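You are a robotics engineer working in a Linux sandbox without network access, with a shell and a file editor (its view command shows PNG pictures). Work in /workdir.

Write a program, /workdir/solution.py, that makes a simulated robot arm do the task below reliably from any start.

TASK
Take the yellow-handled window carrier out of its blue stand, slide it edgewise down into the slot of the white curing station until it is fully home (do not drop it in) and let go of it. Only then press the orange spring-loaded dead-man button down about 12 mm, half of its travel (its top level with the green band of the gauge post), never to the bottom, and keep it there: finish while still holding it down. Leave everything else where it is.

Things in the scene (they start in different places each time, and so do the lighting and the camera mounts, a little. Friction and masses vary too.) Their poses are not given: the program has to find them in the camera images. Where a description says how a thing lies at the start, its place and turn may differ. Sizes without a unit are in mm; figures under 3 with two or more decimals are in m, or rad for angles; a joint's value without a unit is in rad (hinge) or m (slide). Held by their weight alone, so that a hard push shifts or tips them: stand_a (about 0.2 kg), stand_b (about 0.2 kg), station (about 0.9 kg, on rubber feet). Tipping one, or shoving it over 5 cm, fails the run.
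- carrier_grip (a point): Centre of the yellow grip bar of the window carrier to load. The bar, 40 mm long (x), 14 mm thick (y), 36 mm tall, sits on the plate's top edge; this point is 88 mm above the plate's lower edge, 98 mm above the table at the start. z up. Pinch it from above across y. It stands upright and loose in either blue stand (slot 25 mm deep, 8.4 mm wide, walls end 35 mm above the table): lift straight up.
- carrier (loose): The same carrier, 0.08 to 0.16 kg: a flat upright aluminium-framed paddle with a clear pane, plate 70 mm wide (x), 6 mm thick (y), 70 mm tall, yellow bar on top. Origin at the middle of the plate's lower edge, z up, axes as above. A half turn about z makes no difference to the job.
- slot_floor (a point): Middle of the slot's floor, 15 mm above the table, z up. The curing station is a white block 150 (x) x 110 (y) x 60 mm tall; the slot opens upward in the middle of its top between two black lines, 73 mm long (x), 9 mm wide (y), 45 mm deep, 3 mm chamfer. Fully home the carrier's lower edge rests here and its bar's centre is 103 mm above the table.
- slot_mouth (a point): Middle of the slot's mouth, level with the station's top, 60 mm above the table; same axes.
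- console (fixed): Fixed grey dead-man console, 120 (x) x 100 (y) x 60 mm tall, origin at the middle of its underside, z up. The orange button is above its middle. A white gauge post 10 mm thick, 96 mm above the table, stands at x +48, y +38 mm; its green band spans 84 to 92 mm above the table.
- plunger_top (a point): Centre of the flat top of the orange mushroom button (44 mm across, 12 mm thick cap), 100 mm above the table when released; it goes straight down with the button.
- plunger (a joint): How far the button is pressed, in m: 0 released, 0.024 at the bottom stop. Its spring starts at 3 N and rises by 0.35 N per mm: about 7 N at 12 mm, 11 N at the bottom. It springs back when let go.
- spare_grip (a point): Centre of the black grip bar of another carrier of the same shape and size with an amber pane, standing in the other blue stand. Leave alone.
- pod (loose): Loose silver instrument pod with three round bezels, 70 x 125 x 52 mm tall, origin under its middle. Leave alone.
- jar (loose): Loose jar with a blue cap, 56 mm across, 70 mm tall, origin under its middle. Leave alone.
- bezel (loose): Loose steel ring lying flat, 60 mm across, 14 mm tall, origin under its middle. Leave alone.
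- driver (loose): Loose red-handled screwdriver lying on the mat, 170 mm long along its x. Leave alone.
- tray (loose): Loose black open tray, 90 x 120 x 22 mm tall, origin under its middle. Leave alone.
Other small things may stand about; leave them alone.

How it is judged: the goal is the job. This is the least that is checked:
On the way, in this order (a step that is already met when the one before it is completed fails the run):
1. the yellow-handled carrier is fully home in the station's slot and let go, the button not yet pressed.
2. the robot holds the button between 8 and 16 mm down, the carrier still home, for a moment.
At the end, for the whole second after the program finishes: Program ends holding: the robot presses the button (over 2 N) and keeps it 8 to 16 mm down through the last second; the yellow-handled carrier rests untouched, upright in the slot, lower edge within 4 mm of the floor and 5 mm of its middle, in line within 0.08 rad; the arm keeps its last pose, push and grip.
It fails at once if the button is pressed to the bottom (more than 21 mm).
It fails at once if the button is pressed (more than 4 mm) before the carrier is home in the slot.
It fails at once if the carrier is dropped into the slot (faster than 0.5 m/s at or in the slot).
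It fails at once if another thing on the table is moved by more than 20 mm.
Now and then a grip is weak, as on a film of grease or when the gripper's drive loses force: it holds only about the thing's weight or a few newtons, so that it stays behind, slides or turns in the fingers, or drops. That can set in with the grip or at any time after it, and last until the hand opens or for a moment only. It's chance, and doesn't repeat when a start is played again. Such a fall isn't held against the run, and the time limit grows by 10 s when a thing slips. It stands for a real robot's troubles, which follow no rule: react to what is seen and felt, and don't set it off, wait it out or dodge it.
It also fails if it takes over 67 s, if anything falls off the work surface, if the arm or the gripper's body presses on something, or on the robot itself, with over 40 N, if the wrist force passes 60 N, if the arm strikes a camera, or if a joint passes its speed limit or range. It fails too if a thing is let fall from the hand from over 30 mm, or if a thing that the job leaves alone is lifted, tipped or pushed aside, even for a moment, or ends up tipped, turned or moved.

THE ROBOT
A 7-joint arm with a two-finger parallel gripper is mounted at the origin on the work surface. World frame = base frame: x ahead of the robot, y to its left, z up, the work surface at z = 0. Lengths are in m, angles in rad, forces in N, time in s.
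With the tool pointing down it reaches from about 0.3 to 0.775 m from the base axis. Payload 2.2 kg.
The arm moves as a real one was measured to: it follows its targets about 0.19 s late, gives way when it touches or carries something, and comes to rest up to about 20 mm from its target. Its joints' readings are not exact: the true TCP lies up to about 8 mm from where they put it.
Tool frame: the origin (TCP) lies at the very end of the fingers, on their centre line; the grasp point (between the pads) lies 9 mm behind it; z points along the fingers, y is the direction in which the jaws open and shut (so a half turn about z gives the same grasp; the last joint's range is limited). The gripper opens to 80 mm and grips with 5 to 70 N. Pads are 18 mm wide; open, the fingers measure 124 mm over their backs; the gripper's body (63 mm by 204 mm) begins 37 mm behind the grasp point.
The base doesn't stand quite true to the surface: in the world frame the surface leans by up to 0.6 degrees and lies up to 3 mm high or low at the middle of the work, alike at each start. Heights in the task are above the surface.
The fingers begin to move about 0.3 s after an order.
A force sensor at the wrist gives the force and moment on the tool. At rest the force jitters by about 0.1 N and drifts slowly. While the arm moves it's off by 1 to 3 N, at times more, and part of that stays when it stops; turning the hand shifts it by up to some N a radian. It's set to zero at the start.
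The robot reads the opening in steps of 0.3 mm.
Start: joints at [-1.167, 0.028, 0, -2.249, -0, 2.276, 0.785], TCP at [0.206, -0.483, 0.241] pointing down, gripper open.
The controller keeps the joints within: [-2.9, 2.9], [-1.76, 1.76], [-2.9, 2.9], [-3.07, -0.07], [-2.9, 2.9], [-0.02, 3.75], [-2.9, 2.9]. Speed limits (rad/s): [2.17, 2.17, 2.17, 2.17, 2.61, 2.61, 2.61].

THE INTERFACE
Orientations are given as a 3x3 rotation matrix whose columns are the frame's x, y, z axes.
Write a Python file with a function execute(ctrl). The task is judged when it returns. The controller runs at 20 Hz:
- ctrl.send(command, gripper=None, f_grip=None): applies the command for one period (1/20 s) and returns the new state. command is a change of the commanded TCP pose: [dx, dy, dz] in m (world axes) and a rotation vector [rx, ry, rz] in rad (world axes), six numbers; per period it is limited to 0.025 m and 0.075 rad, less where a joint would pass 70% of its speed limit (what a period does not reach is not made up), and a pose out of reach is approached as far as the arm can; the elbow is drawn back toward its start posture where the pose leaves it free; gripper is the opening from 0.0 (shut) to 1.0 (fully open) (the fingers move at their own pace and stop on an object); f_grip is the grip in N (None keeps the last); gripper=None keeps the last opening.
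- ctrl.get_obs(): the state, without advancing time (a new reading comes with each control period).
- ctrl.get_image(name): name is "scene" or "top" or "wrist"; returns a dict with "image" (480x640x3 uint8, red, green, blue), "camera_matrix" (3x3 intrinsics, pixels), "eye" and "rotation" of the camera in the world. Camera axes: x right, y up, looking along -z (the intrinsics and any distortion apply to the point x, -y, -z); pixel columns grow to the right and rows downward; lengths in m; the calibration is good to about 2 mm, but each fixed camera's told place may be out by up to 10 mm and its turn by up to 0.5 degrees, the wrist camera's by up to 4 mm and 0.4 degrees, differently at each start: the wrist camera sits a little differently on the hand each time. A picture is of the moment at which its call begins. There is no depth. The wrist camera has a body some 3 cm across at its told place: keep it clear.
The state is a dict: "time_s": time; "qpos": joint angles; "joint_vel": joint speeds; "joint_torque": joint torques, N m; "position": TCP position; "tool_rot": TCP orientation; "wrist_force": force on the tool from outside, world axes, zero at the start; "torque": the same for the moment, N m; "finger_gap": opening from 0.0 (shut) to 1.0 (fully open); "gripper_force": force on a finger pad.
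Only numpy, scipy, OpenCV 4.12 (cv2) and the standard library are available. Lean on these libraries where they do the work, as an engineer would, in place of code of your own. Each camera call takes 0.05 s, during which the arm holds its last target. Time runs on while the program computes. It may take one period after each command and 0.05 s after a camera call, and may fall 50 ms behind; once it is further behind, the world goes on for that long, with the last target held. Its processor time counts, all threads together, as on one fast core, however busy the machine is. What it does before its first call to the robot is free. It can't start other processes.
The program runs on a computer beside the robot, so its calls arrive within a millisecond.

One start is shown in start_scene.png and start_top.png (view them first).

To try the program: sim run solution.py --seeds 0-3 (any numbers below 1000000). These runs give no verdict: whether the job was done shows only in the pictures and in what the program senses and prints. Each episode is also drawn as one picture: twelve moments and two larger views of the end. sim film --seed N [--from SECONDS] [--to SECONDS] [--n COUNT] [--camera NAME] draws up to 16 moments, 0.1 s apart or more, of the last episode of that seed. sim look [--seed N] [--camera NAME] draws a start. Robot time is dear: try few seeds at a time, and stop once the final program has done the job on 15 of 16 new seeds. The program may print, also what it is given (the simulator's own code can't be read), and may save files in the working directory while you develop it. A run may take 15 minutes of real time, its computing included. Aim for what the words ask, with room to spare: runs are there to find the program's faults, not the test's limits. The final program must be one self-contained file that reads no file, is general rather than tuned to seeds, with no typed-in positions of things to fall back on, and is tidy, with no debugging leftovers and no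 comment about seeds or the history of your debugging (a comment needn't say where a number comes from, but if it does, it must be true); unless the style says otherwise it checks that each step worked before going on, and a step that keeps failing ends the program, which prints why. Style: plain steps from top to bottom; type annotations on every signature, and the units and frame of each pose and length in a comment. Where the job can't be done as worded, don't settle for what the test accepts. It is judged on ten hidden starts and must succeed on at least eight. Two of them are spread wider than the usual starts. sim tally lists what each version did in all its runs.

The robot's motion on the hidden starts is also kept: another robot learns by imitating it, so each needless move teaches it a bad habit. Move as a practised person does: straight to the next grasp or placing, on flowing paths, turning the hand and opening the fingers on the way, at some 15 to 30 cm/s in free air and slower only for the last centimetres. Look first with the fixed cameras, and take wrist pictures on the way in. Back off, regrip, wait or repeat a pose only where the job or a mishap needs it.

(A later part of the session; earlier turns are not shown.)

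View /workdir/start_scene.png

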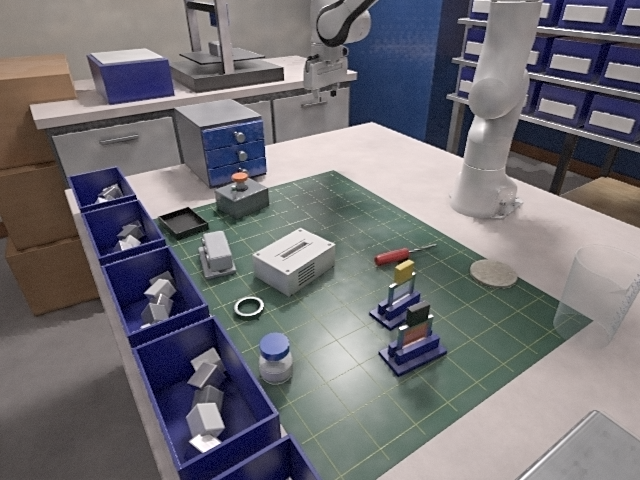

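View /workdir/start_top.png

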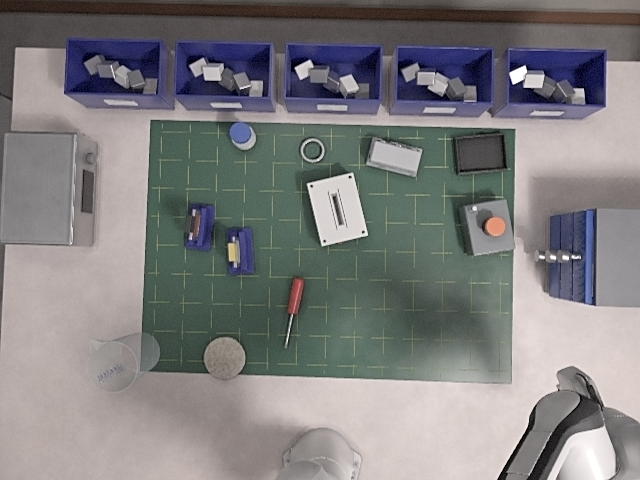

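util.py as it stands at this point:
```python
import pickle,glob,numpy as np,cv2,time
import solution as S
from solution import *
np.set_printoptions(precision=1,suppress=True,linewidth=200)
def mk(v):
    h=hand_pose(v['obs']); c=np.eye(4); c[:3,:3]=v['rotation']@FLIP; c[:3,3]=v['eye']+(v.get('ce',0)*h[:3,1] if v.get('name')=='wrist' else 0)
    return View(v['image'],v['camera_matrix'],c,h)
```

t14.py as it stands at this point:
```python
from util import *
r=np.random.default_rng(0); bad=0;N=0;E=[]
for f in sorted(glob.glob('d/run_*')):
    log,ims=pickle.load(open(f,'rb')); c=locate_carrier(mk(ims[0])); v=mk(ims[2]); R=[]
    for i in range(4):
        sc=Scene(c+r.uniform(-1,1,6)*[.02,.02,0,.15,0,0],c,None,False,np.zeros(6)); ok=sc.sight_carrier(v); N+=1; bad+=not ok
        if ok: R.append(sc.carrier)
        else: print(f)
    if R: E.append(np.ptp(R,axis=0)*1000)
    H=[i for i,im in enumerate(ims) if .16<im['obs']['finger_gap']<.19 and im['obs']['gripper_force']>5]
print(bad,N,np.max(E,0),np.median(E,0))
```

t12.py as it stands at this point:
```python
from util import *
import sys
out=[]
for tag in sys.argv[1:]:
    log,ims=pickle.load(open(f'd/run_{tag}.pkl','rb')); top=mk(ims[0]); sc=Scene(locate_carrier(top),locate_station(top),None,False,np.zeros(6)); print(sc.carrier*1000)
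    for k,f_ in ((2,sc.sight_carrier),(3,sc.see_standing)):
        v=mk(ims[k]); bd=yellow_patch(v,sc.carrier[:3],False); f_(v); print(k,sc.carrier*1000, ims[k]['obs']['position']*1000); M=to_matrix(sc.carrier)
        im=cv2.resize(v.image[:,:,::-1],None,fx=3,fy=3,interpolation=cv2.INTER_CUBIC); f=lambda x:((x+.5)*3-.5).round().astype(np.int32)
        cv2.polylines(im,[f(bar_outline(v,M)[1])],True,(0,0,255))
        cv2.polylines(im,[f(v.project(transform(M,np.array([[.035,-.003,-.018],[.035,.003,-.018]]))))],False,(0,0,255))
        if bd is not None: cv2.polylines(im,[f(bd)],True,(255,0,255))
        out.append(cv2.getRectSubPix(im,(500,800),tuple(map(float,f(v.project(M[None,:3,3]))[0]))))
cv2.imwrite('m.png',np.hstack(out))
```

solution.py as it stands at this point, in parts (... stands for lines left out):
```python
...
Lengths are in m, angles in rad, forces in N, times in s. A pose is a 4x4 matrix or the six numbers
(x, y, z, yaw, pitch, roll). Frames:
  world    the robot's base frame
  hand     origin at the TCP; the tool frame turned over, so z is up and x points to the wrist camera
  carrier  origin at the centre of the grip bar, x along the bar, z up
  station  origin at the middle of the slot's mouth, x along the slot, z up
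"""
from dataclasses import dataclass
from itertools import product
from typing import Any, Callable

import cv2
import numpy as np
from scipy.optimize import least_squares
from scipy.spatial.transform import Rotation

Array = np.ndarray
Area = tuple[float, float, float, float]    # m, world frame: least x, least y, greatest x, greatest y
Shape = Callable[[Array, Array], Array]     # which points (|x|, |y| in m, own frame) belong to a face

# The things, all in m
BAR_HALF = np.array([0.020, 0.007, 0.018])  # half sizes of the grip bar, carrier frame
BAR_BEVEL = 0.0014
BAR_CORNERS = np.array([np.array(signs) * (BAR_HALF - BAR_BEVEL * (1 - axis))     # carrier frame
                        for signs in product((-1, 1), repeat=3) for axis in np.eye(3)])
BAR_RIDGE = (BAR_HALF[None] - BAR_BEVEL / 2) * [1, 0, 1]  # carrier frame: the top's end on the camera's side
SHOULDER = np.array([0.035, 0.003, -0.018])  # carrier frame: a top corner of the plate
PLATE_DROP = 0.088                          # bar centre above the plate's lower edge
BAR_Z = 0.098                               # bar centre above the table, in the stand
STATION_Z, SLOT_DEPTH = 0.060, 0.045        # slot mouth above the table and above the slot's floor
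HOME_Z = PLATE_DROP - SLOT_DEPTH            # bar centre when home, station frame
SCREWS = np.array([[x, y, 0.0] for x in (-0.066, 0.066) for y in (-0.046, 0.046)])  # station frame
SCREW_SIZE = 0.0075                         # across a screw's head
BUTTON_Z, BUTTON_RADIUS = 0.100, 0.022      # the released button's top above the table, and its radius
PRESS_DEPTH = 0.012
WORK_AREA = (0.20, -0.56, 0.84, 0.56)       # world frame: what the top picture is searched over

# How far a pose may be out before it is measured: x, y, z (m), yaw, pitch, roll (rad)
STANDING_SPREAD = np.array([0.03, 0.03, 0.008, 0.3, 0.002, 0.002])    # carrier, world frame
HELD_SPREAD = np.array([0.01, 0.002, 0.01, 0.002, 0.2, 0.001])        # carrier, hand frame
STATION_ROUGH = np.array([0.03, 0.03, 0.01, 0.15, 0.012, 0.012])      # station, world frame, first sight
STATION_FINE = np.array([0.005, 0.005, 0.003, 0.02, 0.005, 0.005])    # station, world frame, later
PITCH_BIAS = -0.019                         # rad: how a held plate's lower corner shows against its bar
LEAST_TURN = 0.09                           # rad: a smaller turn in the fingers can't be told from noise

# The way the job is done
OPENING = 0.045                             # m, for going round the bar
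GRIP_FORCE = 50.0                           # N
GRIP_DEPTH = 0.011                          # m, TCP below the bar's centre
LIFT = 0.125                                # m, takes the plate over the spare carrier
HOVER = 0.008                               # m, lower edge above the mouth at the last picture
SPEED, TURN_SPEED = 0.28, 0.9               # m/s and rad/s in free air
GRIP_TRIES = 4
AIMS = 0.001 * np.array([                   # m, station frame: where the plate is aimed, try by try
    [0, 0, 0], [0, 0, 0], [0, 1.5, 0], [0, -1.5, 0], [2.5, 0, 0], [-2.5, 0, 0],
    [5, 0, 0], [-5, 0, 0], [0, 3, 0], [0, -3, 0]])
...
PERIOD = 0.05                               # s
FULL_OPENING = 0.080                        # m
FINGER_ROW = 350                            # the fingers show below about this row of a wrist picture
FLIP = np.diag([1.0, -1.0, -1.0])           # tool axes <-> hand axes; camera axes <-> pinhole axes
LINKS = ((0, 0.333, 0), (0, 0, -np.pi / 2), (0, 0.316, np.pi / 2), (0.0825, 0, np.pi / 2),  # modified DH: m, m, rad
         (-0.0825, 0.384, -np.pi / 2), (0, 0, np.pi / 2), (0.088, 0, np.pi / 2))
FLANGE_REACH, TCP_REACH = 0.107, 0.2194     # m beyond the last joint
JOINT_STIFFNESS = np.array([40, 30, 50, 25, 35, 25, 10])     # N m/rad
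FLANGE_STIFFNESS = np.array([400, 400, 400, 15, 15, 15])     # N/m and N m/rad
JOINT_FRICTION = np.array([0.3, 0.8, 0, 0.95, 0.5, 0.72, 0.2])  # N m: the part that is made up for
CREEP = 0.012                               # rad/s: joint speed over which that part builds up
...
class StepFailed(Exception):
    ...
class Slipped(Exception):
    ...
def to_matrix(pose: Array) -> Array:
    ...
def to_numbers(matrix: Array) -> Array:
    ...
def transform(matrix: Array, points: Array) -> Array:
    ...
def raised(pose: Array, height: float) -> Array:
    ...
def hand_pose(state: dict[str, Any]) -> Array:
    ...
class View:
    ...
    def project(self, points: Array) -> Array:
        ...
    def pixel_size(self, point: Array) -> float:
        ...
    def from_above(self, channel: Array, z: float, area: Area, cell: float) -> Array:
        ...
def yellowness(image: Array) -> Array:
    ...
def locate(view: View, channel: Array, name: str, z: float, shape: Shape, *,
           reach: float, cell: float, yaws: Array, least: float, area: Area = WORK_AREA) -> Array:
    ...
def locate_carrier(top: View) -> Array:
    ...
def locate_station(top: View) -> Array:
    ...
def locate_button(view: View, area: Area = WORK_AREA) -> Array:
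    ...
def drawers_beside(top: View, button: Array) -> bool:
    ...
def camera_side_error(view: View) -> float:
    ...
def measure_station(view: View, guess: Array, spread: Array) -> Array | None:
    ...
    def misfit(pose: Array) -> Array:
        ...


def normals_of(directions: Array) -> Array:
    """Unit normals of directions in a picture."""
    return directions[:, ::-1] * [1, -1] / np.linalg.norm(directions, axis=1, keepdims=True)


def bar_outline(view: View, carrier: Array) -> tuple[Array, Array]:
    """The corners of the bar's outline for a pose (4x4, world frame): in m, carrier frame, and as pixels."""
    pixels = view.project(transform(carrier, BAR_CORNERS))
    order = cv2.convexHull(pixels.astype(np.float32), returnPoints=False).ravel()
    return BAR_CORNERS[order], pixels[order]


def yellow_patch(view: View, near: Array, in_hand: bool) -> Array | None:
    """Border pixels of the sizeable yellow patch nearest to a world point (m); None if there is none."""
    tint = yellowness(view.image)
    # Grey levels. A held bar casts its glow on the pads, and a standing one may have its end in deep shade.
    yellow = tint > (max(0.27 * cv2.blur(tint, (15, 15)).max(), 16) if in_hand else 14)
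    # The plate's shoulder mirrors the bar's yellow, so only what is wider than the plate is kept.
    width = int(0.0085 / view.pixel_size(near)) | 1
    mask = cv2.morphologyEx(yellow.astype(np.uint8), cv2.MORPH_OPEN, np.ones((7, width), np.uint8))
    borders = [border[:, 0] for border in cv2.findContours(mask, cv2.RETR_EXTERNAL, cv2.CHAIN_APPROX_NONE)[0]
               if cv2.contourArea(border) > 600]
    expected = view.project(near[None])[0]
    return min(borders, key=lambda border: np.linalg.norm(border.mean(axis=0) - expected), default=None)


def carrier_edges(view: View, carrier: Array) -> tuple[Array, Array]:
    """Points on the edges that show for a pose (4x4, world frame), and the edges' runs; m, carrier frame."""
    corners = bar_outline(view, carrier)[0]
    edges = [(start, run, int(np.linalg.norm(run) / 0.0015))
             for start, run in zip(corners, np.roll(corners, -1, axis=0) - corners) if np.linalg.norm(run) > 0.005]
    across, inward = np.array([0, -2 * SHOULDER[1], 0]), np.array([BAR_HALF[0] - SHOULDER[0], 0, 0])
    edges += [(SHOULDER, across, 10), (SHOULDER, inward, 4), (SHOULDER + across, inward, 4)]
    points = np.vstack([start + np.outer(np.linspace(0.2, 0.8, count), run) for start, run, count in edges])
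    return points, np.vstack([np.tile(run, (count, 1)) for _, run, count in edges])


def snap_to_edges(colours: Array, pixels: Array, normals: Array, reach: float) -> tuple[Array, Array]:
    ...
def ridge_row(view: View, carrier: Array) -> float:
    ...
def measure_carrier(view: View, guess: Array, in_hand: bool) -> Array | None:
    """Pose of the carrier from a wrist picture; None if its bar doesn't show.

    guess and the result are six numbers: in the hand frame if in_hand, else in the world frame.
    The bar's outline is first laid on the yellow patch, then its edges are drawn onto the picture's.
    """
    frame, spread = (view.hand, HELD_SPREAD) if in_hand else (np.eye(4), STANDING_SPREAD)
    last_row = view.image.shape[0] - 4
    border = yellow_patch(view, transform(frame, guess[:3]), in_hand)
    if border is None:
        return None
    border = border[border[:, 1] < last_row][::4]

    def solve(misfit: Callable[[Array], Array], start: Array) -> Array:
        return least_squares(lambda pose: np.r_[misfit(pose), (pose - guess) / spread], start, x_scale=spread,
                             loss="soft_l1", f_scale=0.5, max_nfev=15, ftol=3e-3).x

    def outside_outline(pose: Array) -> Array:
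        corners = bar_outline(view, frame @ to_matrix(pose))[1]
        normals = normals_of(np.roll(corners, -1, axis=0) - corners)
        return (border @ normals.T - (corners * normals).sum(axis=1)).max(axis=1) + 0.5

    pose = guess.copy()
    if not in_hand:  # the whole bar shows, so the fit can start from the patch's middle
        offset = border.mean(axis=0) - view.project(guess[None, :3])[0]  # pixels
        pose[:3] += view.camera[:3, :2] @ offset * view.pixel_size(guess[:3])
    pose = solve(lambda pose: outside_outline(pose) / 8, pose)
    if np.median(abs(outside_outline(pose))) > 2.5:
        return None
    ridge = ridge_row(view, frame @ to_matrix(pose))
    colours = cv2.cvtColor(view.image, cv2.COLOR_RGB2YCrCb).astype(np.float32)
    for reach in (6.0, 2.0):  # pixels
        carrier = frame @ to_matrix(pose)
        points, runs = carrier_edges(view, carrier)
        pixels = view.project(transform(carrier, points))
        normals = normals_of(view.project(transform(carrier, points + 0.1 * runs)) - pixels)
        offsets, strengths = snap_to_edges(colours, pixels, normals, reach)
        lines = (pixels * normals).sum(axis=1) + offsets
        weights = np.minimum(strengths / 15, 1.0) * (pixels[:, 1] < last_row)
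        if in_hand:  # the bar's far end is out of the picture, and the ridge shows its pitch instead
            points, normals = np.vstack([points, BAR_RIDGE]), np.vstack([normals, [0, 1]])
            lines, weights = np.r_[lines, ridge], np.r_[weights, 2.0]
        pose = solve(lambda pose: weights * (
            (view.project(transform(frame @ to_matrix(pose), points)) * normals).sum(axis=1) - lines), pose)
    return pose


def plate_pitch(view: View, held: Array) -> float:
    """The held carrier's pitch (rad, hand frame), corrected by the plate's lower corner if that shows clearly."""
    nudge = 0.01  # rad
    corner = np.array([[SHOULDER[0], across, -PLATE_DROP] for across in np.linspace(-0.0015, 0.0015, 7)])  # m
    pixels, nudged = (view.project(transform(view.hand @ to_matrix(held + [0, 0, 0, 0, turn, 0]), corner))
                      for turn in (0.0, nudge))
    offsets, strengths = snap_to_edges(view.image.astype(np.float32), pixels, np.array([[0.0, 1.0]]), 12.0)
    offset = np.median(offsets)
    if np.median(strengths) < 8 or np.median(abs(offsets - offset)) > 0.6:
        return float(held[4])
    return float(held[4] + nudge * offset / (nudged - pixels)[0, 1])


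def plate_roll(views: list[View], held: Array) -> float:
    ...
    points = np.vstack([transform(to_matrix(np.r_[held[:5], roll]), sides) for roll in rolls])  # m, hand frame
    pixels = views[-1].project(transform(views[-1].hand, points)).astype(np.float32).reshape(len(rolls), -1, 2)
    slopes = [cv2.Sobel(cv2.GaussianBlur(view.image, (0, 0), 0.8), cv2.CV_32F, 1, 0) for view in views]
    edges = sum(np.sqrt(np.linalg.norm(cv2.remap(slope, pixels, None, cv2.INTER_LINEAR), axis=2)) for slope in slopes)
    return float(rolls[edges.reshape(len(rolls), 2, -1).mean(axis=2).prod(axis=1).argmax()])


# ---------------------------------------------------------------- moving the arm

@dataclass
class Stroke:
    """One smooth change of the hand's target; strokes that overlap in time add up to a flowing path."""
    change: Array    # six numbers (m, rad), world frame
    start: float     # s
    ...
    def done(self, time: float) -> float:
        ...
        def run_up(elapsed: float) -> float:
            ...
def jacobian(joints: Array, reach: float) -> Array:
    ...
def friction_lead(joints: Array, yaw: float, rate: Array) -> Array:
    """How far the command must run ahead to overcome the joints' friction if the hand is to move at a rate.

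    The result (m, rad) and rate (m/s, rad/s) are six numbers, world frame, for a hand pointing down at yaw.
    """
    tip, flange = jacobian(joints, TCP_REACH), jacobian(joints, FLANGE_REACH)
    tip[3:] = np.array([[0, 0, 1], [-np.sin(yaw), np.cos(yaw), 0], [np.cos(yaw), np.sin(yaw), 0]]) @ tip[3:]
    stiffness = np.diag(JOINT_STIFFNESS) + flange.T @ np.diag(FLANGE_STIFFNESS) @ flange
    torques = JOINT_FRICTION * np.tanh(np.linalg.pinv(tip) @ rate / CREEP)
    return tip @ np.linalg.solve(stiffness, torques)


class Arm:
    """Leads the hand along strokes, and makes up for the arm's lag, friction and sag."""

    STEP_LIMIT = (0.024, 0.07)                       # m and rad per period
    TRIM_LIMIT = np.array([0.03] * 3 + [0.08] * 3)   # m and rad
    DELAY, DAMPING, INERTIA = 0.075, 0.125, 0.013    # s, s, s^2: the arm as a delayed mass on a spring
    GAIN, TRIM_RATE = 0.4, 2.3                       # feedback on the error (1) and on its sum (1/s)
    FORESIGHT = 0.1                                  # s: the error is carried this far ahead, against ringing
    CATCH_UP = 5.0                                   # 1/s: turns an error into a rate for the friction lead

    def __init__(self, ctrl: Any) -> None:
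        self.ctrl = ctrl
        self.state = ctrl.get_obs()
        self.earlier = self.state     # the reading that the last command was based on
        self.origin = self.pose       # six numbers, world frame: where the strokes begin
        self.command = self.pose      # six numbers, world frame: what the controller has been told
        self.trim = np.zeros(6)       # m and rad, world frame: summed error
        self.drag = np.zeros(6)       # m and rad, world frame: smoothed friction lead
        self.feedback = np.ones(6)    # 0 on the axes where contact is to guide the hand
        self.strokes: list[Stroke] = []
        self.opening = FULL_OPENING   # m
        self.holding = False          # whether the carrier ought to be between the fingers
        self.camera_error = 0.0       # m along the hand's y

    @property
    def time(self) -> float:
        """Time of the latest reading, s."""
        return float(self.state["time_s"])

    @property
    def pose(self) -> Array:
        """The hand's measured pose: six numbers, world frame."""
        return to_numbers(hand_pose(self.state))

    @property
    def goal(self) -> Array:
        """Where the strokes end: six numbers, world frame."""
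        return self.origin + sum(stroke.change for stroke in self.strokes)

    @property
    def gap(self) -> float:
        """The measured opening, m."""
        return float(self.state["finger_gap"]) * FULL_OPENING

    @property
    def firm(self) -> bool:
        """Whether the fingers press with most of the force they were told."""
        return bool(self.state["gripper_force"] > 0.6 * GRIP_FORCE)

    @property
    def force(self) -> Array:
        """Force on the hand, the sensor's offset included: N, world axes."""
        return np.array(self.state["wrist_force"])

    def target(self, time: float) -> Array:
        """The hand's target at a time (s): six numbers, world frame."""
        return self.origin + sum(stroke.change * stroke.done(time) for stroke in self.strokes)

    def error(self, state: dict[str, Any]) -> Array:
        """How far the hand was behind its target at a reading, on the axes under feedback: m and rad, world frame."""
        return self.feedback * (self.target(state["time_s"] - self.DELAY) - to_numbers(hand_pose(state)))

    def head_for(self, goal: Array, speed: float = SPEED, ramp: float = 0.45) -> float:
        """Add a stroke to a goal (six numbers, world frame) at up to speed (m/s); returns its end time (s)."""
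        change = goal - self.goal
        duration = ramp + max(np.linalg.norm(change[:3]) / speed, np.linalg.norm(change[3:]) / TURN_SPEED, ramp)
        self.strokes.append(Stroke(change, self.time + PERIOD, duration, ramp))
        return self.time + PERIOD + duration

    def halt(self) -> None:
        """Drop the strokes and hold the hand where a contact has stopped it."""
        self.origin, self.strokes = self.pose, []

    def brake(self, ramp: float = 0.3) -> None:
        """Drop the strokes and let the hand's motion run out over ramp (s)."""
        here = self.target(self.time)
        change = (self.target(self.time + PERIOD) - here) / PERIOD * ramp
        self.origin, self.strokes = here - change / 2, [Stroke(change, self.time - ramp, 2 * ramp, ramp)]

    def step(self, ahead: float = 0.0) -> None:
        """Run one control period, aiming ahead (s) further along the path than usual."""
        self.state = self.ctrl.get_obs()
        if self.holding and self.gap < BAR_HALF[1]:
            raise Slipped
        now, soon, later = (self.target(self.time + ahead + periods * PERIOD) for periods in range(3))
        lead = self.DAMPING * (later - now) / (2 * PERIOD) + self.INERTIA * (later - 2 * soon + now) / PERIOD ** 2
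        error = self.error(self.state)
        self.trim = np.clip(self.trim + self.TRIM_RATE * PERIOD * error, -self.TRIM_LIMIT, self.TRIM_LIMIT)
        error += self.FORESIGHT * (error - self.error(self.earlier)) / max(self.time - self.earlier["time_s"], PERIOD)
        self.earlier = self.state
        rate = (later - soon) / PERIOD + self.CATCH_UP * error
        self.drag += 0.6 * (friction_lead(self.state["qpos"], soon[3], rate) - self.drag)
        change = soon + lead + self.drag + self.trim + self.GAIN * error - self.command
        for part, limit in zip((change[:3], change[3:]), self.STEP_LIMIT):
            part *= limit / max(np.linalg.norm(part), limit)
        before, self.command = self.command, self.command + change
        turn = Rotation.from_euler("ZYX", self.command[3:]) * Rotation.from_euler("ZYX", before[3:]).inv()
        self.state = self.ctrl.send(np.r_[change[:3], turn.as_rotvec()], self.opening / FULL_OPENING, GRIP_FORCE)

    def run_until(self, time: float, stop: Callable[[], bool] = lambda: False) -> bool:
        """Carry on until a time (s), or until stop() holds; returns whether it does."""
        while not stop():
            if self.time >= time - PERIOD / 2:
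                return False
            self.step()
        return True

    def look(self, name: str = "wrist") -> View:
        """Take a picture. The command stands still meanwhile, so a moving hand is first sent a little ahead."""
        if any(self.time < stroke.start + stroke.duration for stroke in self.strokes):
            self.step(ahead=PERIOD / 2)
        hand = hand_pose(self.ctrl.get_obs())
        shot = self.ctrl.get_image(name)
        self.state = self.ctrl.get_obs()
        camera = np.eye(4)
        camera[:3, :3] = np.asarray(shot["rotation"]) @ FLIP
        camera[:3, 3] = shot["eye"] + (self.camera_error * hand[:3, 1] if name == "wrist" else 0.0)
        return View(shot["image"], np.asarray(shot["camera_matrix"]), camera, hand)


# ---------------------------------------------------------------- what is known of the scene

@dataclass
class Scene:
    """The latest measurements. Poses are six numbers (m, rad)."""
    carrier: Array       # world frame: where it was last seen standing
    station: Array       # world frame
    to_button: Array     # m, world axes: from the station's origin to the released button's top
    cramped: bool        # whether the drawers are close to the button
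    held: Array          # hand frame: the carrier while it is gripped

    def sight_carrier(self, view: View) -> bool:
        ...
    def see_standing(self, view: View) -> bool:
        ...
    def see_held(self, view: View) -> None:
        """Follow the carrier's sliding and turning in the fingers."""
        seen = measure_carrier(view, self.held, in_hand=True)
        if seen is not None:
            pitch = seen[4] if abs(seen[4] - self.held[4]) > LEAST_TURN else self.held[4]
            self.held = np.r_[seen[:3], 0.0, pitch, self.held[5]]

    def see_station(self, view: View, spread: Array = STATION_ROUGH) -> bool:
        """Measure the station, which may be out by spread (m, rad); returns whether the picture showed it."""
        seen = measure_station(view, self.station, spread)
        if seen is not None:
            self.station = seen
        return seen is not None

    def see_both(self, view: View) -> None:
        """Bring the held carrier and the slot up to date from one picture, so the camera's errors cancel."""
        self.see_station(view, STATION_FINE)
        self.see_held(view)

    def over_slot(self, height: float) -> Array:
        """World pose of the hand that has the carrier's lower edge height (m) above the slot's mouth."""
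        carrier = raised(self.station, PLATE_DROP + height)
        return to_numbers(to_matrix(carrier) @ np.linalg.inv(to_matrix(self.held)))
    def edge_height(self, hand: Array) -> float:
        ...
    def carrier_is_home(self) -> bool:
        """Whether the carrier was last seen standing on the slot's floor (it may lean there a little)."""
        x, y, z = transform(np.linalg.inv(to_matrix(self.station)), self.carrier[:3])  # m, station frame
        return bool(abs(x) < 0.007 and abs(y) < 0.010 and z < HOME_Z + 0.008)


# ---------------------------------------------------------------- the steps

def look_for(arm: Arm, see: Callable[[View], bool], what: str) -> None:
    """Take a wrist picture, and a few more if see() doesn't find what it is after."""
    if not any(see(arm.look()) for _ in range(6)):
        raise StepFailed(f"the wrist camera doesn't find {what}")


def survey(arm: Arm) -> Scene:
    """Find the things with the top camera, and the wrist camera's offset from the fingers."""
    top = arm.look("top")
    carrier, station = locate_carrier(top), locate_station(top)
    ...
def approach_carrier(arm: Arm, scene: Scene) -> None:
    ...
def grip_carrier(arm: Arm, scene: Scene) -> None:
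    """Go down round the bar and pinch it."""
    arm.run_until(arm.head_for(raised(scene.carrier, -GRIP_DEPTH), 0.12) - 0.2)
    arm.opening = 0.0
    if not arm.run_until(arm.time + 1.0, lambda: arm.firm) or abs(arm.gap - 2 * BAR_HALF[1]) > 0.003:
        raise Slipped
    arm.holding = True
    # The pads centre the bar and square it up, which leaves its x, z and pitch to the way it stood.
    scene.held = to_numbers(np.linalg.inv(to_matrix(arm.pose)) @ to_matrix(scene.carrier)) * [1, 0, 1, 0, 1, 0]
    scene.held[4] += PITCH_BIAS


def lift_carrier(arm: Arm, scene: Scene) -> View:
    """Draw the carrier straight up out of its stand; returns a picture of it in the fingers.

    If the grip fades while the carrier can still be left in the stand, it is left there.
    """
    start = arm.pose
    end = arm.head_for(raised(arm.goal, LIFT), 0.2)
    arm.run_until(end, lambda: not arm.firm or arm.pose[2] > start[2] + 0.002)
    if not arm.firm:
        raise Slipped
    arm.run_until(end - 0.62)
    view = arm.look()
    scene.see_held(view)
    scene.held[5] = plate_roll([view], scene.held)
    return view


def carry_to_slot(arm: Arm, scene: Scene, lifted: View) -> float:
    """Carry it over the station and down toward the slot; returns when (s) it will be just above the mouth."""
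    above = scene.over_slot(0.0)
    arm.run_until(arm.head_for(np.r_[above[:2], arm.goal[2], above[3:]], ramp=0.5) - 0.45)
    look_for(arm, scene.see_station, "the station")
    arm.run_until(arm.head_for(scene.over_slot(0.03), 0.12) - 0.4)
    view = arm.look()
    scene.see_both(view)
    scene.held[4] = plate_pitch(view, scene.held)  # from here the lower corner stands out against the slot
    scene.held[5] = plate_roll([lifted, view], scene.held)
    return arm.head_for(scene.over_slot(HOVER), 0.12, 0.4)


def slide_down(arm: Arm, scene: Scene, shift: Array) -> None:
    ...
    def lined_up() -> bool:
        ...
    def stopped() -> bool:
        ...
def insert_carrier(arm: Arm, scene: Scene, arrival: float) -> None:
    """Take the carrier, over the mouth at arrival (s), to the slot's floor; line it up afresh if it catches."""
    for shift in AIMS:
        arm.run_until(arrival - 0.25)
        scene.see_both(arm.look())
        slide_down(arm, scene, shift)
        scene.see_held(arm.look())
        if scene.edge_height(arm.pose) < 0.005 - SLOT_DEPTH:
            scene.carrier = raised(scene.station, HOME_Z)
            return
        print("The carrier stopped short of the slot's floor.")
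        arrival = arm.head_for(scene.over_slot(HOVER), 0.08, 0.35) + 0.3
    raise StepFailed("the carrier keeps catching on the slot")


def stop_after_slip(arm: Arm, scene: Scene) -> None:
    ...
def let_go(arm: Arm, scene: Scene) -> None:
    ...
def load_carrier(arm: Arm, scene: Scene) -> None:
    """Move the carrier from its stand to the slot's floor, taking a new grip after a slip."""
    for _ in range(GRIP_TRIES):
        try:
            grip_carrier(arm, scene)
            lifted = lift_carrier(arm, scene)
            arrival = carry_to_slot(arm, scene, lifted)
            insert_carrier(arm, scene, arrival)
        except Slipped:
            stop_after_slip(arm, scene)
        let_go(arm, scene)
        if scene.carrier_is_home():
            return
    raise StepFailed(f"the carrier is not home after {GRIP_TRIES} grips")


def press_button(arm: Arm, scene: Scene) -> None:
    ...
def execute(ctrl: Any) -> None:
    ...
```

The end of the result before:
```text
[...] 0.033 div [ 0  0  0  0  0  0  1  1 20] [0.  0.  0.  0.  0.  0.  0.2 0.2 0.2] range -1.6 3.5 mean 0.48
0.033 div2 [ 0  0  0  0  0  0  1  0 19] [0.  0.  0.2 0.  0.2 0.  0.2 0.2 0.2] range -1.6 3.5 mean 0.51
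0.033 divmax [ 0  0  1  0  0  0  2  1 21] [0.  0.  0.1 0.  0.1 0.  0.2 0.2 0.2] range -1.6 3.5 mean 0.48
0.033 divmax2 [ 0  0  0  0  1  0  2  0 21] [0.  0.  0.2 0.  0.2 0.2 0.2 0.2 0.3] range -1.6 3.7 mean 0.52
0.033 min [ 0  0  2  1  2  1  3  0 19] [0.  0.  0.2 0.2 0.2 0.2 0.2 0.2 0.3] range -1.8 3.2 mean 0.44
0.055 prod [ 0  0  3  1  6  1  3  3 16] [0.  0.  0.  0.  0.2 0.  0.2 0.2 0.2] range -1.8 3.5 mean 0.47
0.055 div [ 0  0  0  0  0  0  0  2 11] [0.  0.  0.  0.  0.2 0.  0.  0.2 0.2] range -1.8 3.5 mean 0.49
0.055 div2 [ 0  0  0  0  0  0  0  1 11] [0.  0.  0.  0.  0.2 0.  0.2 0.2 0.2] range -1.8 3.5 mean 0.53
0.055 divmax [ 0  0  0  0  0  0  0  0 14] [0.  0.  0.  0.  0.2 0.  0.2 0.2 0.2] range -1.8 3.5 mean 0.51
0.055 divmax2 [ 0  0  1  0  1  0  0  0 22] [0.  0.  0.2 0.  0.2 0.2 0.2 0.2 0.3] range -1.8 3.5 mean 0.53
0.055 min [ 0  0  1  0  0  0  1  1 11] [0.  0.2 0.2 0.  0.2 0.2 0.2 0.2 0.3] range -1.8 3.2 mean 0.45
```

```bash
cd /workdir && python - <<'E'
s=open('solution.py').read()
def rep(a,b):
    global s
    assert s.count(a)==1,a
    s=s.replace(a,b)
i=s.index("def plate_pitch("); j=s.index("# ---------------------------------------------------------------- moving the arm")
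s=s[:i]+'''def slopes_at(views: list[View], poses: Array, points: Array, order: tuple[int, int]) -> Array:
    """Colour slopes of wrist pictures, along rows (1, 0) or columns (0, 1), at points of the held carrier.

    poses are six numbers each, hand frame; points are in m, carrier frame. Indexed by view, pose, point, colour.
    """
    in_hand = np.vstack([transform(to_matrix(pose), points) for pose in poses])
    pixels = views[-1].project(transform(views[-1].hand, in_hand)).astype(np.float32).reshape(len(poses), -1, 2)
    return np.array([cv2.remap(cv2.Sobel(cv2.GaussianBlur(view.image, (0, 0), 0.8), cv2.CV_32F, *order),
                               pixels, None, cv2.INTER_LINEAR) for view in views])


def plate_roll(views: list[View], held: Array) -> float:
    """The held carrier's roll (rad, hand frame): the plate's end is a smooth strip between two edges."""
    rolls = np.linspace(-0.07, 0.07, 71)  # rad
    lines = np.array([[SHOULDER[0], across * SHOULDER[1], height - PLATE_DROP]  # m, carrier frame
                      for across in (-1, -0.4, 0, 0.4, 1) for height in np.linspace(0.003, 0.055, 16)])
    slopes = slopes_at(views, np.array([np.r_[held[:5], roll] for roll in rolls]), lines, (1, 0))
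    edges = np.sqrt(np.linalg.norm(slopes, axis=3)).reshape(len(views), len(rolls), 5, -1).mean(axis=(0, 3))
    return float(rolls[(edges[:, 0] * edges[:, -1] / (edges[:, 1:-1].max(axis=1) + 0.01)).argmax()])


def plate_pitch(views: list[View], held: Array) -> float:
    """The held carrier's pitch (rad, hand frame), corrected by the plate's lower corner if that shows clearly."""
    pitches = held[4] + np.linspace(0.08, -0.08, 81)  # rad: these lead the corner down and off the plate's end
    corner = np.array([[SHOULDER[0], across, -PLATE_DROP] for across in np.linspace(-0.002, 0.002, 9)])  # m
    slopes = slopes_at(views, np.array([np.r_[held[:4], pitch, held[5]] for pitch in pitches]), corner, (0, 1))
    edges = np.median(np.linalg.norm(slopes.mean(axis=2), axis=2), axis=0)
    peaks = find_peaks(edges, height=22, prominence=12)[0]
    return float(pitches[peaks[0]] if len(peaks) else held[4])


'''+s[j:]
rep("from scipy.spatial","from scipy.signal import find_peaks\nfrom scipy.spatial")
rep("from dataclasses import dataclass","from dataclasses import dataclass, field")
rep('''while it is gripped
''','''while it is gripped
    still: list[View] = field(default_factory=list)  # wrist pictures since it last moved in the fingers
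''')
rep('''        if seen is not None:
            pitch = seen[4] if abs(seen[4] - self.held[4]) > LEAST_TURN else self.held[4]
            self.held = np.r_[seen[:3], 0.0, pitch, self.held[5]]
''','''        if seen is not None:
            if abs(seen[2] - self.held[2]) > LEAST_SLIDE or abs(seen[4] - self.held[4]) > LEAST_TURN:
                self.held[4], self.still = seen[4], []
            self.held[:3] = seen[:3]
        self.still = self.still[-5:] + [view]
''')
rep('''        self.see_held(view)

    def over_slot''','''        self.see_held(view)
        # The plate keeps its place in these pictures while the ground changes, which brings out its edges.
        self.held[5] = plate_roll(self.still, self.held)
        self.held[4] = plate_pitch(self.still, self.held)

    def over_slot''')
rep("LEAST_TURN = 0.09                           # rad: a smaller turn in the fingers can't be told from noise","LEAST_SLIDE, LEAST_TURN = 0.0025, 0.09      # m and rad: less of a shift in the fingers can't be told from noise")
rep('''    scene.held[4] += PITCH_BIAS
''','''    scene.held[4] += PITCH_BIAS
    scene.still = []
''')
rep('''def lift_carrier(arm: Arm, scene: Scene) -> View:
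    """Draw the carrier straight up out of its stand; returns a picture of it in the fingers.

    If the grip fades while the carrier can still be left in the stand, it is left there.
    """
''','''def lift_carrier(arm: Arm, scene: Scene) -> None:
    """Draw the carrier straight up out of its stand, unless the grip fades while it can still be left there."""
''')
rep('''    view = arm.look()
    scene.see_held(view)
    scene.held[5] = plate_roll([view], scene.held)
    return view
''','''    scene.see_held(arm.look())
''')
rep("def carry_to_slot(arm: Arm, scene: Scene, lifted: View) -> float:","def carry_to_slot(arm: Arm, scene: Scene) -> float:")
rep('''    look_for(arm, scene.see_station, "the station")
''','''    scene.see_held(look_for(arm, scene.see_station, "the station"))
''')
i=s.index("    view = arm.look()\n    scene.see_both(view)"); j=s.index("    return arm.head_for(scene.over_slot(HOVER), 0.12, 0.4)")
s=s[:i]+"    scene.see_both(arm.look())\n"+s[j:]
rep('''            lifted = lift_carrier(arm, scene)
            arrival = carry_to_slot(arm, scene, lifted)
''','''            lift_carrier(arm, scene)
            arrival = carry_to_slot(arm, scene)
''')
rep('''what: str) -> None:
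    """Take a wrist picture, and a few more if see() doesn't find what it is after."""
    if not any(see(arm.look()) for _ in range(6)):
        raise StepFailed(f"the wrist camera doesn't find {what}")
''','''what: str) -> View:
    """Take a wrist picture, and a few more if see() doesn't find what it is after; returns the one that served."""
    for _ in range(6):
        view = arm.look()
        if see(view):
            return view
    raise StepFailed(f"the wrist camera doesn't find {what}")
''')
open('solution.py','w').write(s)
E
cat > t20.py <<'E'
from util import *
D=pickle.load(open('held.pkl','rb')); r=np.random.default_rng(0); ref=None
for sub,pert in(((0,1,2,3),0),((0,1,2),0),((0,1,2),.05),((1,2),.05),((1,2,3),.05),((2,),.05),((2,3),.05),((3,),.03)):
    o=[];T=[]
    for tag,R in D:
        V=[mk(R[k][0]) for k in sub]; h=R[2][1].copy(); h[4]=-.019+pert*r.choice([-1,1]); t=time.process_time(); h[5]=plate_roll(V,h); p=plate_pitch(V,h); T.append(time.process_time()-t); o.append((p,h[5],p==h[4]))
    o=np.array(o); 
    if ref is None: ref=o; print(o[:,0]*1000)
    d=(o-ref)[:,:2]*88
    print(sub,pert,'ms %.0f'%(np.mean(T)*1000),[(D[i][0],d[i],'none' if o[i,2] else '') for i in np.where(abs(d).max(1)>.8)[0]])
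E
python t20.py
```

```text
[-19. -21. -19. -23. -17. -23. -21. -19. -13. -27. -19. -21. -19. -19. -17. -15. -21. -17. -25. -19. -25. -23. -17. -21. -17. -27. -21. -17. -23. -17. -13.  21. -21. -17. -29. -31. -21. -19. -25.
 -23. -13. -21. -23. -25. -15. -15. -23. -21. -21. -15. -27. -13. -21. -21. -27. -11. -29. -19. -19. -25.]
(0, 1, 2, 3) 0 ms 36 []
(0, 1, 2) 0 ms 26 [('2660', array([1.4, 0. ]), ''), ('5464', array([-1.1,  0.2]), '')]
(0, 1, 2) 0.05 ms 23 [('2660', array([ 1.4, -0.2]), ''), ('5135', array([ 0.2, -0.9]), ''), ('5464', array([-1.1,  0.4]), '')]
(1, 2) 0.05 ms 16 [('5275', array([-4.9, -6.7]), 'none')]
(1, 2, 3) 0.05 ms 22 [('2660', array([ 1.4, -0.2]), ''), ('5135', array([0.2, 0.9]), ''), ('5464', array([-7.7, -0.2]), ''), ('8255', array([ 2.8, -0.2]), '')]
(2,) 0.05 ms 12 [('0557', array([ 2.1, -1.1]), ''), ('1597', array([-0.2, -0.9]), ''), ('3000', array([ 4.2, -1.1]), 'none'), ('4808', array([-0. ,  1.2]), ''), ('5464', array([-7.7,  0.2]), ''), ('5851', array([ 9.5, -0.4]), ''), ('6681', array([7., 0.]), '')]
(2, 3) 0.05 ms 19 [('2171', array([-0.2,  0.9]), ''), ('3000', array([ 0. , -0.9]), ''), ('8630', array([-5.1, -0.7]), 'none')]
(3,) 0.03 ms 13 [('0326', array([-2.5,  0.4]), 'none'), ('2185', array([ 4.4, -0.2]), ''), ('5565', array([3. , 0.4]), ''), ('7597', array([5.5, 0. ]), ''), ('8255', array([ 3. , -0.2]), ''), ('8630', array([1.9, 0.4]), 'none')]
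```

```bash
cd /workdir && sed -i 's/find_peaks(edges, height=22, prominence=12)/find_peaks(edges, height=max(22, 0.3 * edges.max()), prominence=12)/' solution.py && python t20.py | tail -8
python - <<'E'
import os; os.chdir('/workdir')
s=open('solution.py').read()
def rep(a,b):
    global s
    assert s.count(a)==1,a
    s=s.replace(a,b)
i=s.index("    def outside_outline"); j=s.index("    ridge = ridge_row(view, frame")
print(s[i:j])
E
```

```text
(0, 1, 2, 3) 0 ms 32 []
(0, 1, 2) 0 ms 26 [('5464', array([-1.1,  0.2]), '')]
(0, 1, 2) 0.05 ms 26 [('5135', array([ 0.2, -0.9]), ''), ('5464', array([-1.1,  0.4]), '')]
(1, 2) 0.05 ms 14 [('5275', array([-4.9, -6.7]), 'none')]
(1, 2, 3) 0.05 ms 16 [('5135', array([0.2, 0.9]), ''), ('5464', array([-7.9, -0.2]), 'none')]
(2,) 0.05 ms 7 [('0557', array([-0. , -1.1]), ''), ('1597', array([-0.2, -0.9]), ''), ('3000', array([ 4.2, -1.1]), 'none'), ('4808', array([-0. ,  1.2]), ''), ('5464', array([-7.9,  0.2]), 'none')]
(2, 3) 0.05 ms 11 [('2171', array([-0.2,  0.9]), ''), ('3000', array([ 0. , -0.9]), ''), ('8630', array([-5.1, -0.7]), 'none')]
(3,) 0.03 ms 9 [('0326', array([-2.5,  0.4]), 'none'), ('8630', array([1.9, 0.4]), 'none')]
    def outside_outline(pose: Array) -> Array:
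        corners = bar_outline(view, frame @ to_matrix(pose))[1]
        normals = normals_of(np.roll(corners, -1, axis=0) - corners)
        return (border @ normals.T - (corners * normals).sum(axis=1)).max(axis=1) + 0.5

    pose = guess.copy()
    if not in_hand:  # the whole bar shows, so the fit can start from the patch's middle
        offset = border.mean(axis=0) - view.project(guess[None, :3])[0]  # pixels
        pose[:3] += view.camera[:3, :2] @ offset * view.pixel_size(guess[:3])
    pose = solve(lambda pose: outside_outline(pose) / 8, pose)
    if np.median(abs(outside_outline(pose))) > 2.5:
        return None
```

```bash
cd /workdir && cp solution.py v14.py && python - <<'E'
s=open('solution.py').read()
def rep(a,b):
    global s
    assert s.count(a)==1,a
    s=s.replace(a,b)
i=s.index("    def outside_outline"); j=s.index("    ridge = ridge_row(view, frame")
s=s[:i]+'''    def outside(pose: Array, corners: Array) -> Array:
        """How far (pixels) each border pixel lies outside the outline of some corners (m, carrier frame)."""
        pixels = outline(view, frame @ to_matrix(pose), corners)[1]
        normals = normals_of(np.roll(pixels, -1, axis=0) - pixels)
        return (border @ normals.T - (pixels * normals).sum(axis=1)).max(axis=1) + 0.5

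    def off_patch(pose: Array) -> Array:
        """A standing bar's sides mirror the stand, so only its top is sure to be yellow all over."""
        beyond = outside(pose, BAR_CORNERS)
        if in_hand:
            return beyond
        return np.maximum(beyond, 0) + np.minimum(outside(pose, BAR_TOP), 0) + WK * beyond

    pose = guess.copy()
    if not in_hand:  # the whole bar shows, so the fit can start from the patch's middle
        offset = border.mean(axis=0) - view.project(guess[None, :3])[0]  # pixels
        pose[:3] += view.camera[:3, :2] @ offset * view.pixel_size(guess[:3])
    pose = solve(lambda pose: off_patch(pose) / DV[in_hand], pose)
    if np.median(abs(off_patch(pose))) > 2.5:
        return None
    if not in_hand and SEARCH: pose = settle_depth(view, pose)
'''+s[j:]
rep('''def bar_outline(view: View, carrier: Array) -> tuple[Array, Array]:
    """The corners of the bar's outline for a pose (4x4, world frame): in m, carrier frame, and as pixels."""
    pixels = view.project(transform(carrier, BAR_CORNERS))''','''def outline(view: View, carrier: Array, corners: Array) -> tuple[Array, Array]:
    """Those corners (m, carrier frame) that outline the rest for a pose (4x4, world frame), and their pixels."""
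    pixels = view.project(transform(carrier, corners))''')
rep("return BAR_CORNERS[order], pixels[order]","return corners[order], pixels[order]")
rep("bar_outline(view, carrier)[0]","outline(view, carrier, BAR_CORNERS)[0]")
rep("BAR_RIDGE = (","BAR_TOP = BAR_CORNERS[BAR_CORNERS[:, 2] > 0]\nBAR_RIDGE = (")
s=s.replace("if in_hand else 14)","if in_hand else TH)")
s+='''
WK=.1; DV=[8,8]; TH=14; SEARCH=False
def settle_depth(view, pose):
    far = transform(to_matrix(pose), BAR_RIDGE * [-1, 1, 1])[0]
    sight = (far - view.camera[:3, 3]) / (far - view.camera[:3, 3])[2]
    poses = [pose + np.r_[sight * rise, 0, 0, 0] for rise in np.linspace(-0.01, 0.02, 31)]
    ends = np.array([[x, y, z] for x, z in ((BAR_HALF[0]-BAR_BEVEL/2, -BAR_HALF[2]+BAR_BEVEL/2), (SHOULDER[0], SHOULDER[2])) for y in np.linspace(-.002, .002, 5)])
    px = view.project(np.vstack([transform(to_matrix(p), ends) for p in poses])).astype(np.float32).reshape(31, -1, 2)
    sl = cv2.remap(cv2.Sobel(cv2.GaussianBlur(view.image, (0, 0), 1.2), cv2.CV_32F, 0, 1), px, None, cv2.INTER_LINEAR)
    return poses[np.linalg.norm(sl.reshape(31, 2, 5, 3).mean(axis=2), axis=2).prod(axis=1).argmax()]
'''
open('exp.py','w').write(s)
E
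cat > t21.py <<'E'
from util import *
import exp as X,sys
from multiprocessing import Pool
C=[]
for f in sorted(glob.glob('d/run_*')):
    log,ims=pickle.load(open(f,'rb')); c=locate_carrier(mk(ims[0])); g=[l for l in log if l[3]['gripper_force']>30][0][3]
    k=[i for i,im in enumerate(ims) if im['obs']['finger_gap']<.3][0]; pre=[im for im in ims[2:k] if im['obs']['time_s']<g['time_s']]
    H=[im for im in ims[4:] if .16<im['obs']['finger_gap']<.19 and im['obs']['gripper_force']>5]
    r=measure_carrier(mk(H[0]),np.array([0,0,.012,0,-.019,0]),True); t=to_numbers(hand_pose(g)@to_matrix(r))
    C.append((f[-8:-4],c,mk(pre[0]),mk(pre[-1]),t))
def ev(cfg):
    X.WK,X.DV[0],X.SEARCH=cfg[:3]; X.TH=cfg[3]; E=[];m=0;Y=[]
    for tag,c,v1,v2,t in C:
        sc=X.Scene(c,c,None,False,np.zeros(6)); m+=not sc.sight_carrier(v1); Y.append(sc.carrier[3]-t[3]); m+=10*(not sc.see_standing(v2)); E.append((sc.carrier-t)[:4]*1000)
    E=np.array(E); o=np.argsort(-abs(E[:,2]))[:4]; Y=np.array(Y)*1000
    return cfg,'miss',m,'yaw1 %.0f %.0f'%(Y.std(),abs(Y).max()),E.mean(0),E.std(0),'yawmax %.0f'%abs(E[:,3]).max(),[(C[i][0],int(E[i,2])) for i in o]
with Pool(4) as p:
    for r in p.map(ev,eval(sys.argv[1])): print(*r)
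E
python t21.py "[(w,d,s,th) for th in (14,35) for w,d in ((.1,8),(.1,3),(.02,3),(.3,8)) for s in (0,1)]"
```

```text
(0.1, 8, 0, 14) miss 0 yaw1 24 79 [ 1.6 -0.5  0.5  5.5] [0.6 1.  0.6 8.5] yawmax 48 [('2660', 2), ('0863', -1), ('7537', 1), ('5464', 1)]
(0.1, 8, 1, 14) miss 0 yaw1 21 102 [ 1.6 -0.5  0.6  5. ] [0.6 1.  0.6 7.3] yawmax 30 [('2660', 2), ('0863', -1), ('7537', 1), ('0878', 1)]
(0.1, 3, 0, 14) miss 0 yaw1 20 63 [ 1.6 -0.5  0.6  5.1] [0.6 1.  0.6 7. ] yawmax 30 [('2660', 2), ('0863', -1), ('7537', 1), ('5464', 1)]
(0.1, 3, 1, 14) miss 0 yaw1 22 101 [ 1.6 -0.5  0.6  5.3] [0.6 1.  0.6 7.4] yawmax 35 [('2660', 2), ('0863', -1), ('7537', 1), ('5464', 1)]
(0.02, 3, 0, 14) miss 0 yaw1 21 71 [ 1.6 -0.5  0.6  5.1] [0.6 1.  0.6 6.9] yawmax 31 [('2660', 2), ('0863', -1), ('7537', 1), ('5464', 1)]
(0.02, 3, 1, 14) miss 0 yaw1 22 103 [ 1.6 -0.5  0.6  5. ] [0.6 1.  0.6 7. ] yawmax 31 [('2660', 2), ('0863', -1), ('7537', 1), ('5464', 1)]
(0.3, 8, 0, 14) miss 0 yaw1 28 106 [ 1.5 -0.5  0.5  5.5] [0.6 1.  0.6 8.6] yawmax 47 [('2660', 2), ('0863', -1), ('7537', 1), ('5464', 1)]
(0.3, 8, 1, 14) miss 0 yaw1 22 98 [ 1.6 -0.5  0.6  5. ] [0.6 1.  0.6 7.3] yawmax 31 [('2660', 2), ('0863', -1), ('0878', 1), ('7537', 1)]
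(0.1, 8, 0, 35) miss 0 yaw1 25 96 [ 0.9 -0.5  0.1  5.8] [ 3.1  0.9  1.7 10.5] yawmax 52 [('7935', -10), ('9263', -3), ('2660', 2), ('8850', -2)]
(0.1, 8, 1, 35) miss 0 yaw1 22 102 [ 1.1 -0.5  0.2  6.8] [3.7 1.  2.3 9.6] yawmax 44 [('7935', -15), ('5703', -6), ('2660', 2), ('0863', -1)]
(0.1, 3, 0, 35) miss 0 yaw1 25 91 [ 0.7 -0.5 -0.   5.8] [ 3.   0.9  1.8 11.4] yawmax 53 [('7935', -7), ('8850', -6), ('9263', -5), ('4900', -3)]
(0.1, 3, 1, 35) miss 0 yaw1 23 101 [ 1.4 -0.5  0.7  6.2] [1.6 1.  1.4 8.3] yawmax 34 [('6489', 10), ('7935', -2), ('2660', 2), ('0863', -1)]
(0.02, 3, 0, 35) miss 0 yaw1 25 98 [ 0.6 -0.5 -0.2  6.2] [ 3.7  0.9  2.2 11.6] yawmax 52 [('7935', -11), ('8850', -6), ('5703', -5), ('9263', -5)]
(0.02, 3, 1, 35) miss 0 yaw1 22 94 [ 1.1 -0.5  0.3  6.4] [3.4 1.  1.7 9.2] yawmax 51 [('7935', -11), ('2660', 2), ('5703', -2), ('0863', -1)]
(0.3, 8, 0, 35) miss 0 yaw1 28 112 [ 0.3 -0.6 -0.3  5.4] [ 3.8  1.   2.3 10.1] yawmax 47 [('7935', -11), ('8850', -7), ('9263', -5), ('5703', -4)]
(0.3, 8, 1, 35) miss 0 yaw1 24 101 [ 0.9 -0.5  0.3  6.8] [ 4.   0.9  1.9 10. ] yawmax 49 [('7935', -13), ('2660', 2), ('0863', -1), ('7537', 1)]
```

```bash
cd /workdir && python - <<'E'
s=open('exp.py').read()
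s=s[:s.index("\nWK=.1")]
def rep(a,b):
    global s
    assert s.count(a)==1,a
    s=s.replace(a,b)
rep("    if not in_hand and SEARCH: pose = settle_depth(view, pose)\n","")
rep("WK * beyond","0.1 * beyond"); rep("/ DV[in_hand]","/ (8 if in_hand else 3)"); rep("else TH)","else 14)")
rep('''"""A standing bar's sides mirror the stand, so only its top is sure to be yellow all over."""''','''"""Misfit in pixels. A standing bar's sides mirror the stand, so only its top need be yellow all over."""''')
rep("BAR_TOP = BAR_CORNERS[BAR_CORNERS[:, 2] > 0]\n","BAR_TOP = BAR_CORNERS[BAR_CORNERS[:, 2] > 0]  # carrier frame\n")
open('solution.py','w').write(s)
E
awk 'length>120' solution.py; sed -i 's/bar_outline(v,M)/outline(v,M,BAR_CORNERS)/' ov3.py t12.py
cat > t22.py <<'E'
from util import *
P=[];T=[];Hh=[]
for f in sorted(glob.glob('d/run_*')):
    log,ims=pickle.load(open(f,'rb')); top=mk(ims[0]); sc=Scene(locate_carrier(top),locate_station(top),None,False,np.zeros(6)); r=sc.carrier.copy(); tt=[]
    def tm(fn,*a):
        t=time.process_time(); o=fn(*a); tt.append((time.process_time()-t)*1000); return o
    tm(sc.sight_carrier,mk(ims[2])); tm(sc.see_standing,mk(ims[3])); sc.station[:3]+=sc.carrier[:3]-r[:3]
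    g=[l for l in log if l[3]['gripper_force']>30][0][3]
    sc.held=to_numbers(np.linalg.inv(hand_pose(g))@to_matrix(sc.carrier))*[1,0,1,0,1,0]+[0,0,0,0,PITCH_BIAS,0]
    I=[i for i,im in enumerate(ims) if .16<im['obs']['finger_gap']<.19 and im['obs']['gripper_force']>5]
    k=[i for i in I if np.linalg.norm(ims[i]['obs']['position'][:2]-sc.station[:2])<.04 and ims[i]['obs']['position'][2]<.205][0]
    tm(sc.see_held,mk(ims[k-2])); v=mk(ims[k-1]); a=tm(lambda:(sc.see_station(v),sc.see_held(v))[0]); tm(sc.see_both,mk(ims[k])); h=sc.held.copy(); tm(sc.see_both,mk(ims[k+1])); T.append(tt); Hh.append(sc.held.copy())
    if len(sc.still)<4 or abs(sc.held[4]+.019)>.013 or abs(h-sc.held)[4:].max()>.006: print(f,len(sc.still),h*1000,sc.held*1000)
    if I[-1]+1<len(ims):
        sc.carrier=raised(sc.station,HOME_Z); ok=sc.see_standing(mk(ims[I[-1]+1])); P.append(transform(np.linalg.inv(to_matrix(sc.station)),sc.carrier[:3])*1000-[0,0,43])
        if not ok or not sc.carrier_is_home(): print('after',f,ok,P[-1])
print(np.mean(T,0),np.max(T,0)); P=np.array(P); print(P.mean(0),P.std(0),abs(P).max(0))
E
python t22.py; python t14.py
```

```text
d/run_2923.pkl 4 [ -1.4   0.2  12.2   0.  -16.9  -2. ] [ -1.8   0.2  11.6   0.  -22.9  -2. ]
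after d/run_2923.pkl True [8.2 0.1 6.7]
d/run_3000.pkl 4 [  0.6   0.3  12.9   0.  -19.    2. ] [ -0.3   0.3  11.8   0.  -25.    2. ]
d/run_3321.pkl 3 [ -3.9   0.1   7.    0.  -25.5  -2. ] [ -4.2   0.    6.4   0.  -25.5   0. ]
d/run_3601.pkl 4 [ -2.4  -0.2  12.9   0.  -20.3  16. ] [ -2.7  -0.2  12.6   0.  -26.3  14. ]
d/run_4660.pkl 4 [ -2.4  -0.1  12.5   0.  -12.9   0. ] [ -2.5  -0.1  12.5   0.  -18.9   0. ]
d/run_4666.pkl 4 [ -2.4  -0.2  11.8   0.  -16.1  12. ] [ -2.4  -0.1  11.8   0.  -22.1  10. ]
d/run_5464.pkl 3 [ 5.6 -0.  16.   0.  20.8 -2. ] [ 5.1 -0.  15.3  0.  18.8  2. ]
d/run_7222.pkl 4 [ -2.3   0.1  12.3   0.  -11.5  10. ] [ -2.5   0.3  11.9   0.  -17.5   8. ]
d/run_8589.pkl 4 [ -1.3   0.   11.4   0.  -17.9  16. ] [ -1.4   0.2  11.2   0.  -23.9  12. ]
d/run_9848.pkl 4 [ -3.8   0.2  12.7   0.  -21.1  10. ] [ -4.    0.3  12.3   0.  -27.1   6. ]
[52.8 47.  36.5 40.1 63.7 70.2] [87.6 66.9 50.3 57.5 81.5 85.7]
[ 1.1 -0.   0.6] [1.8 0.9 2.2] [8.2 3.4 7.6]
0 240 [ 0.2  0.3  0.  16.2  0.   0. ] [0.  0.  0.  0.9 0.  0. ]
```

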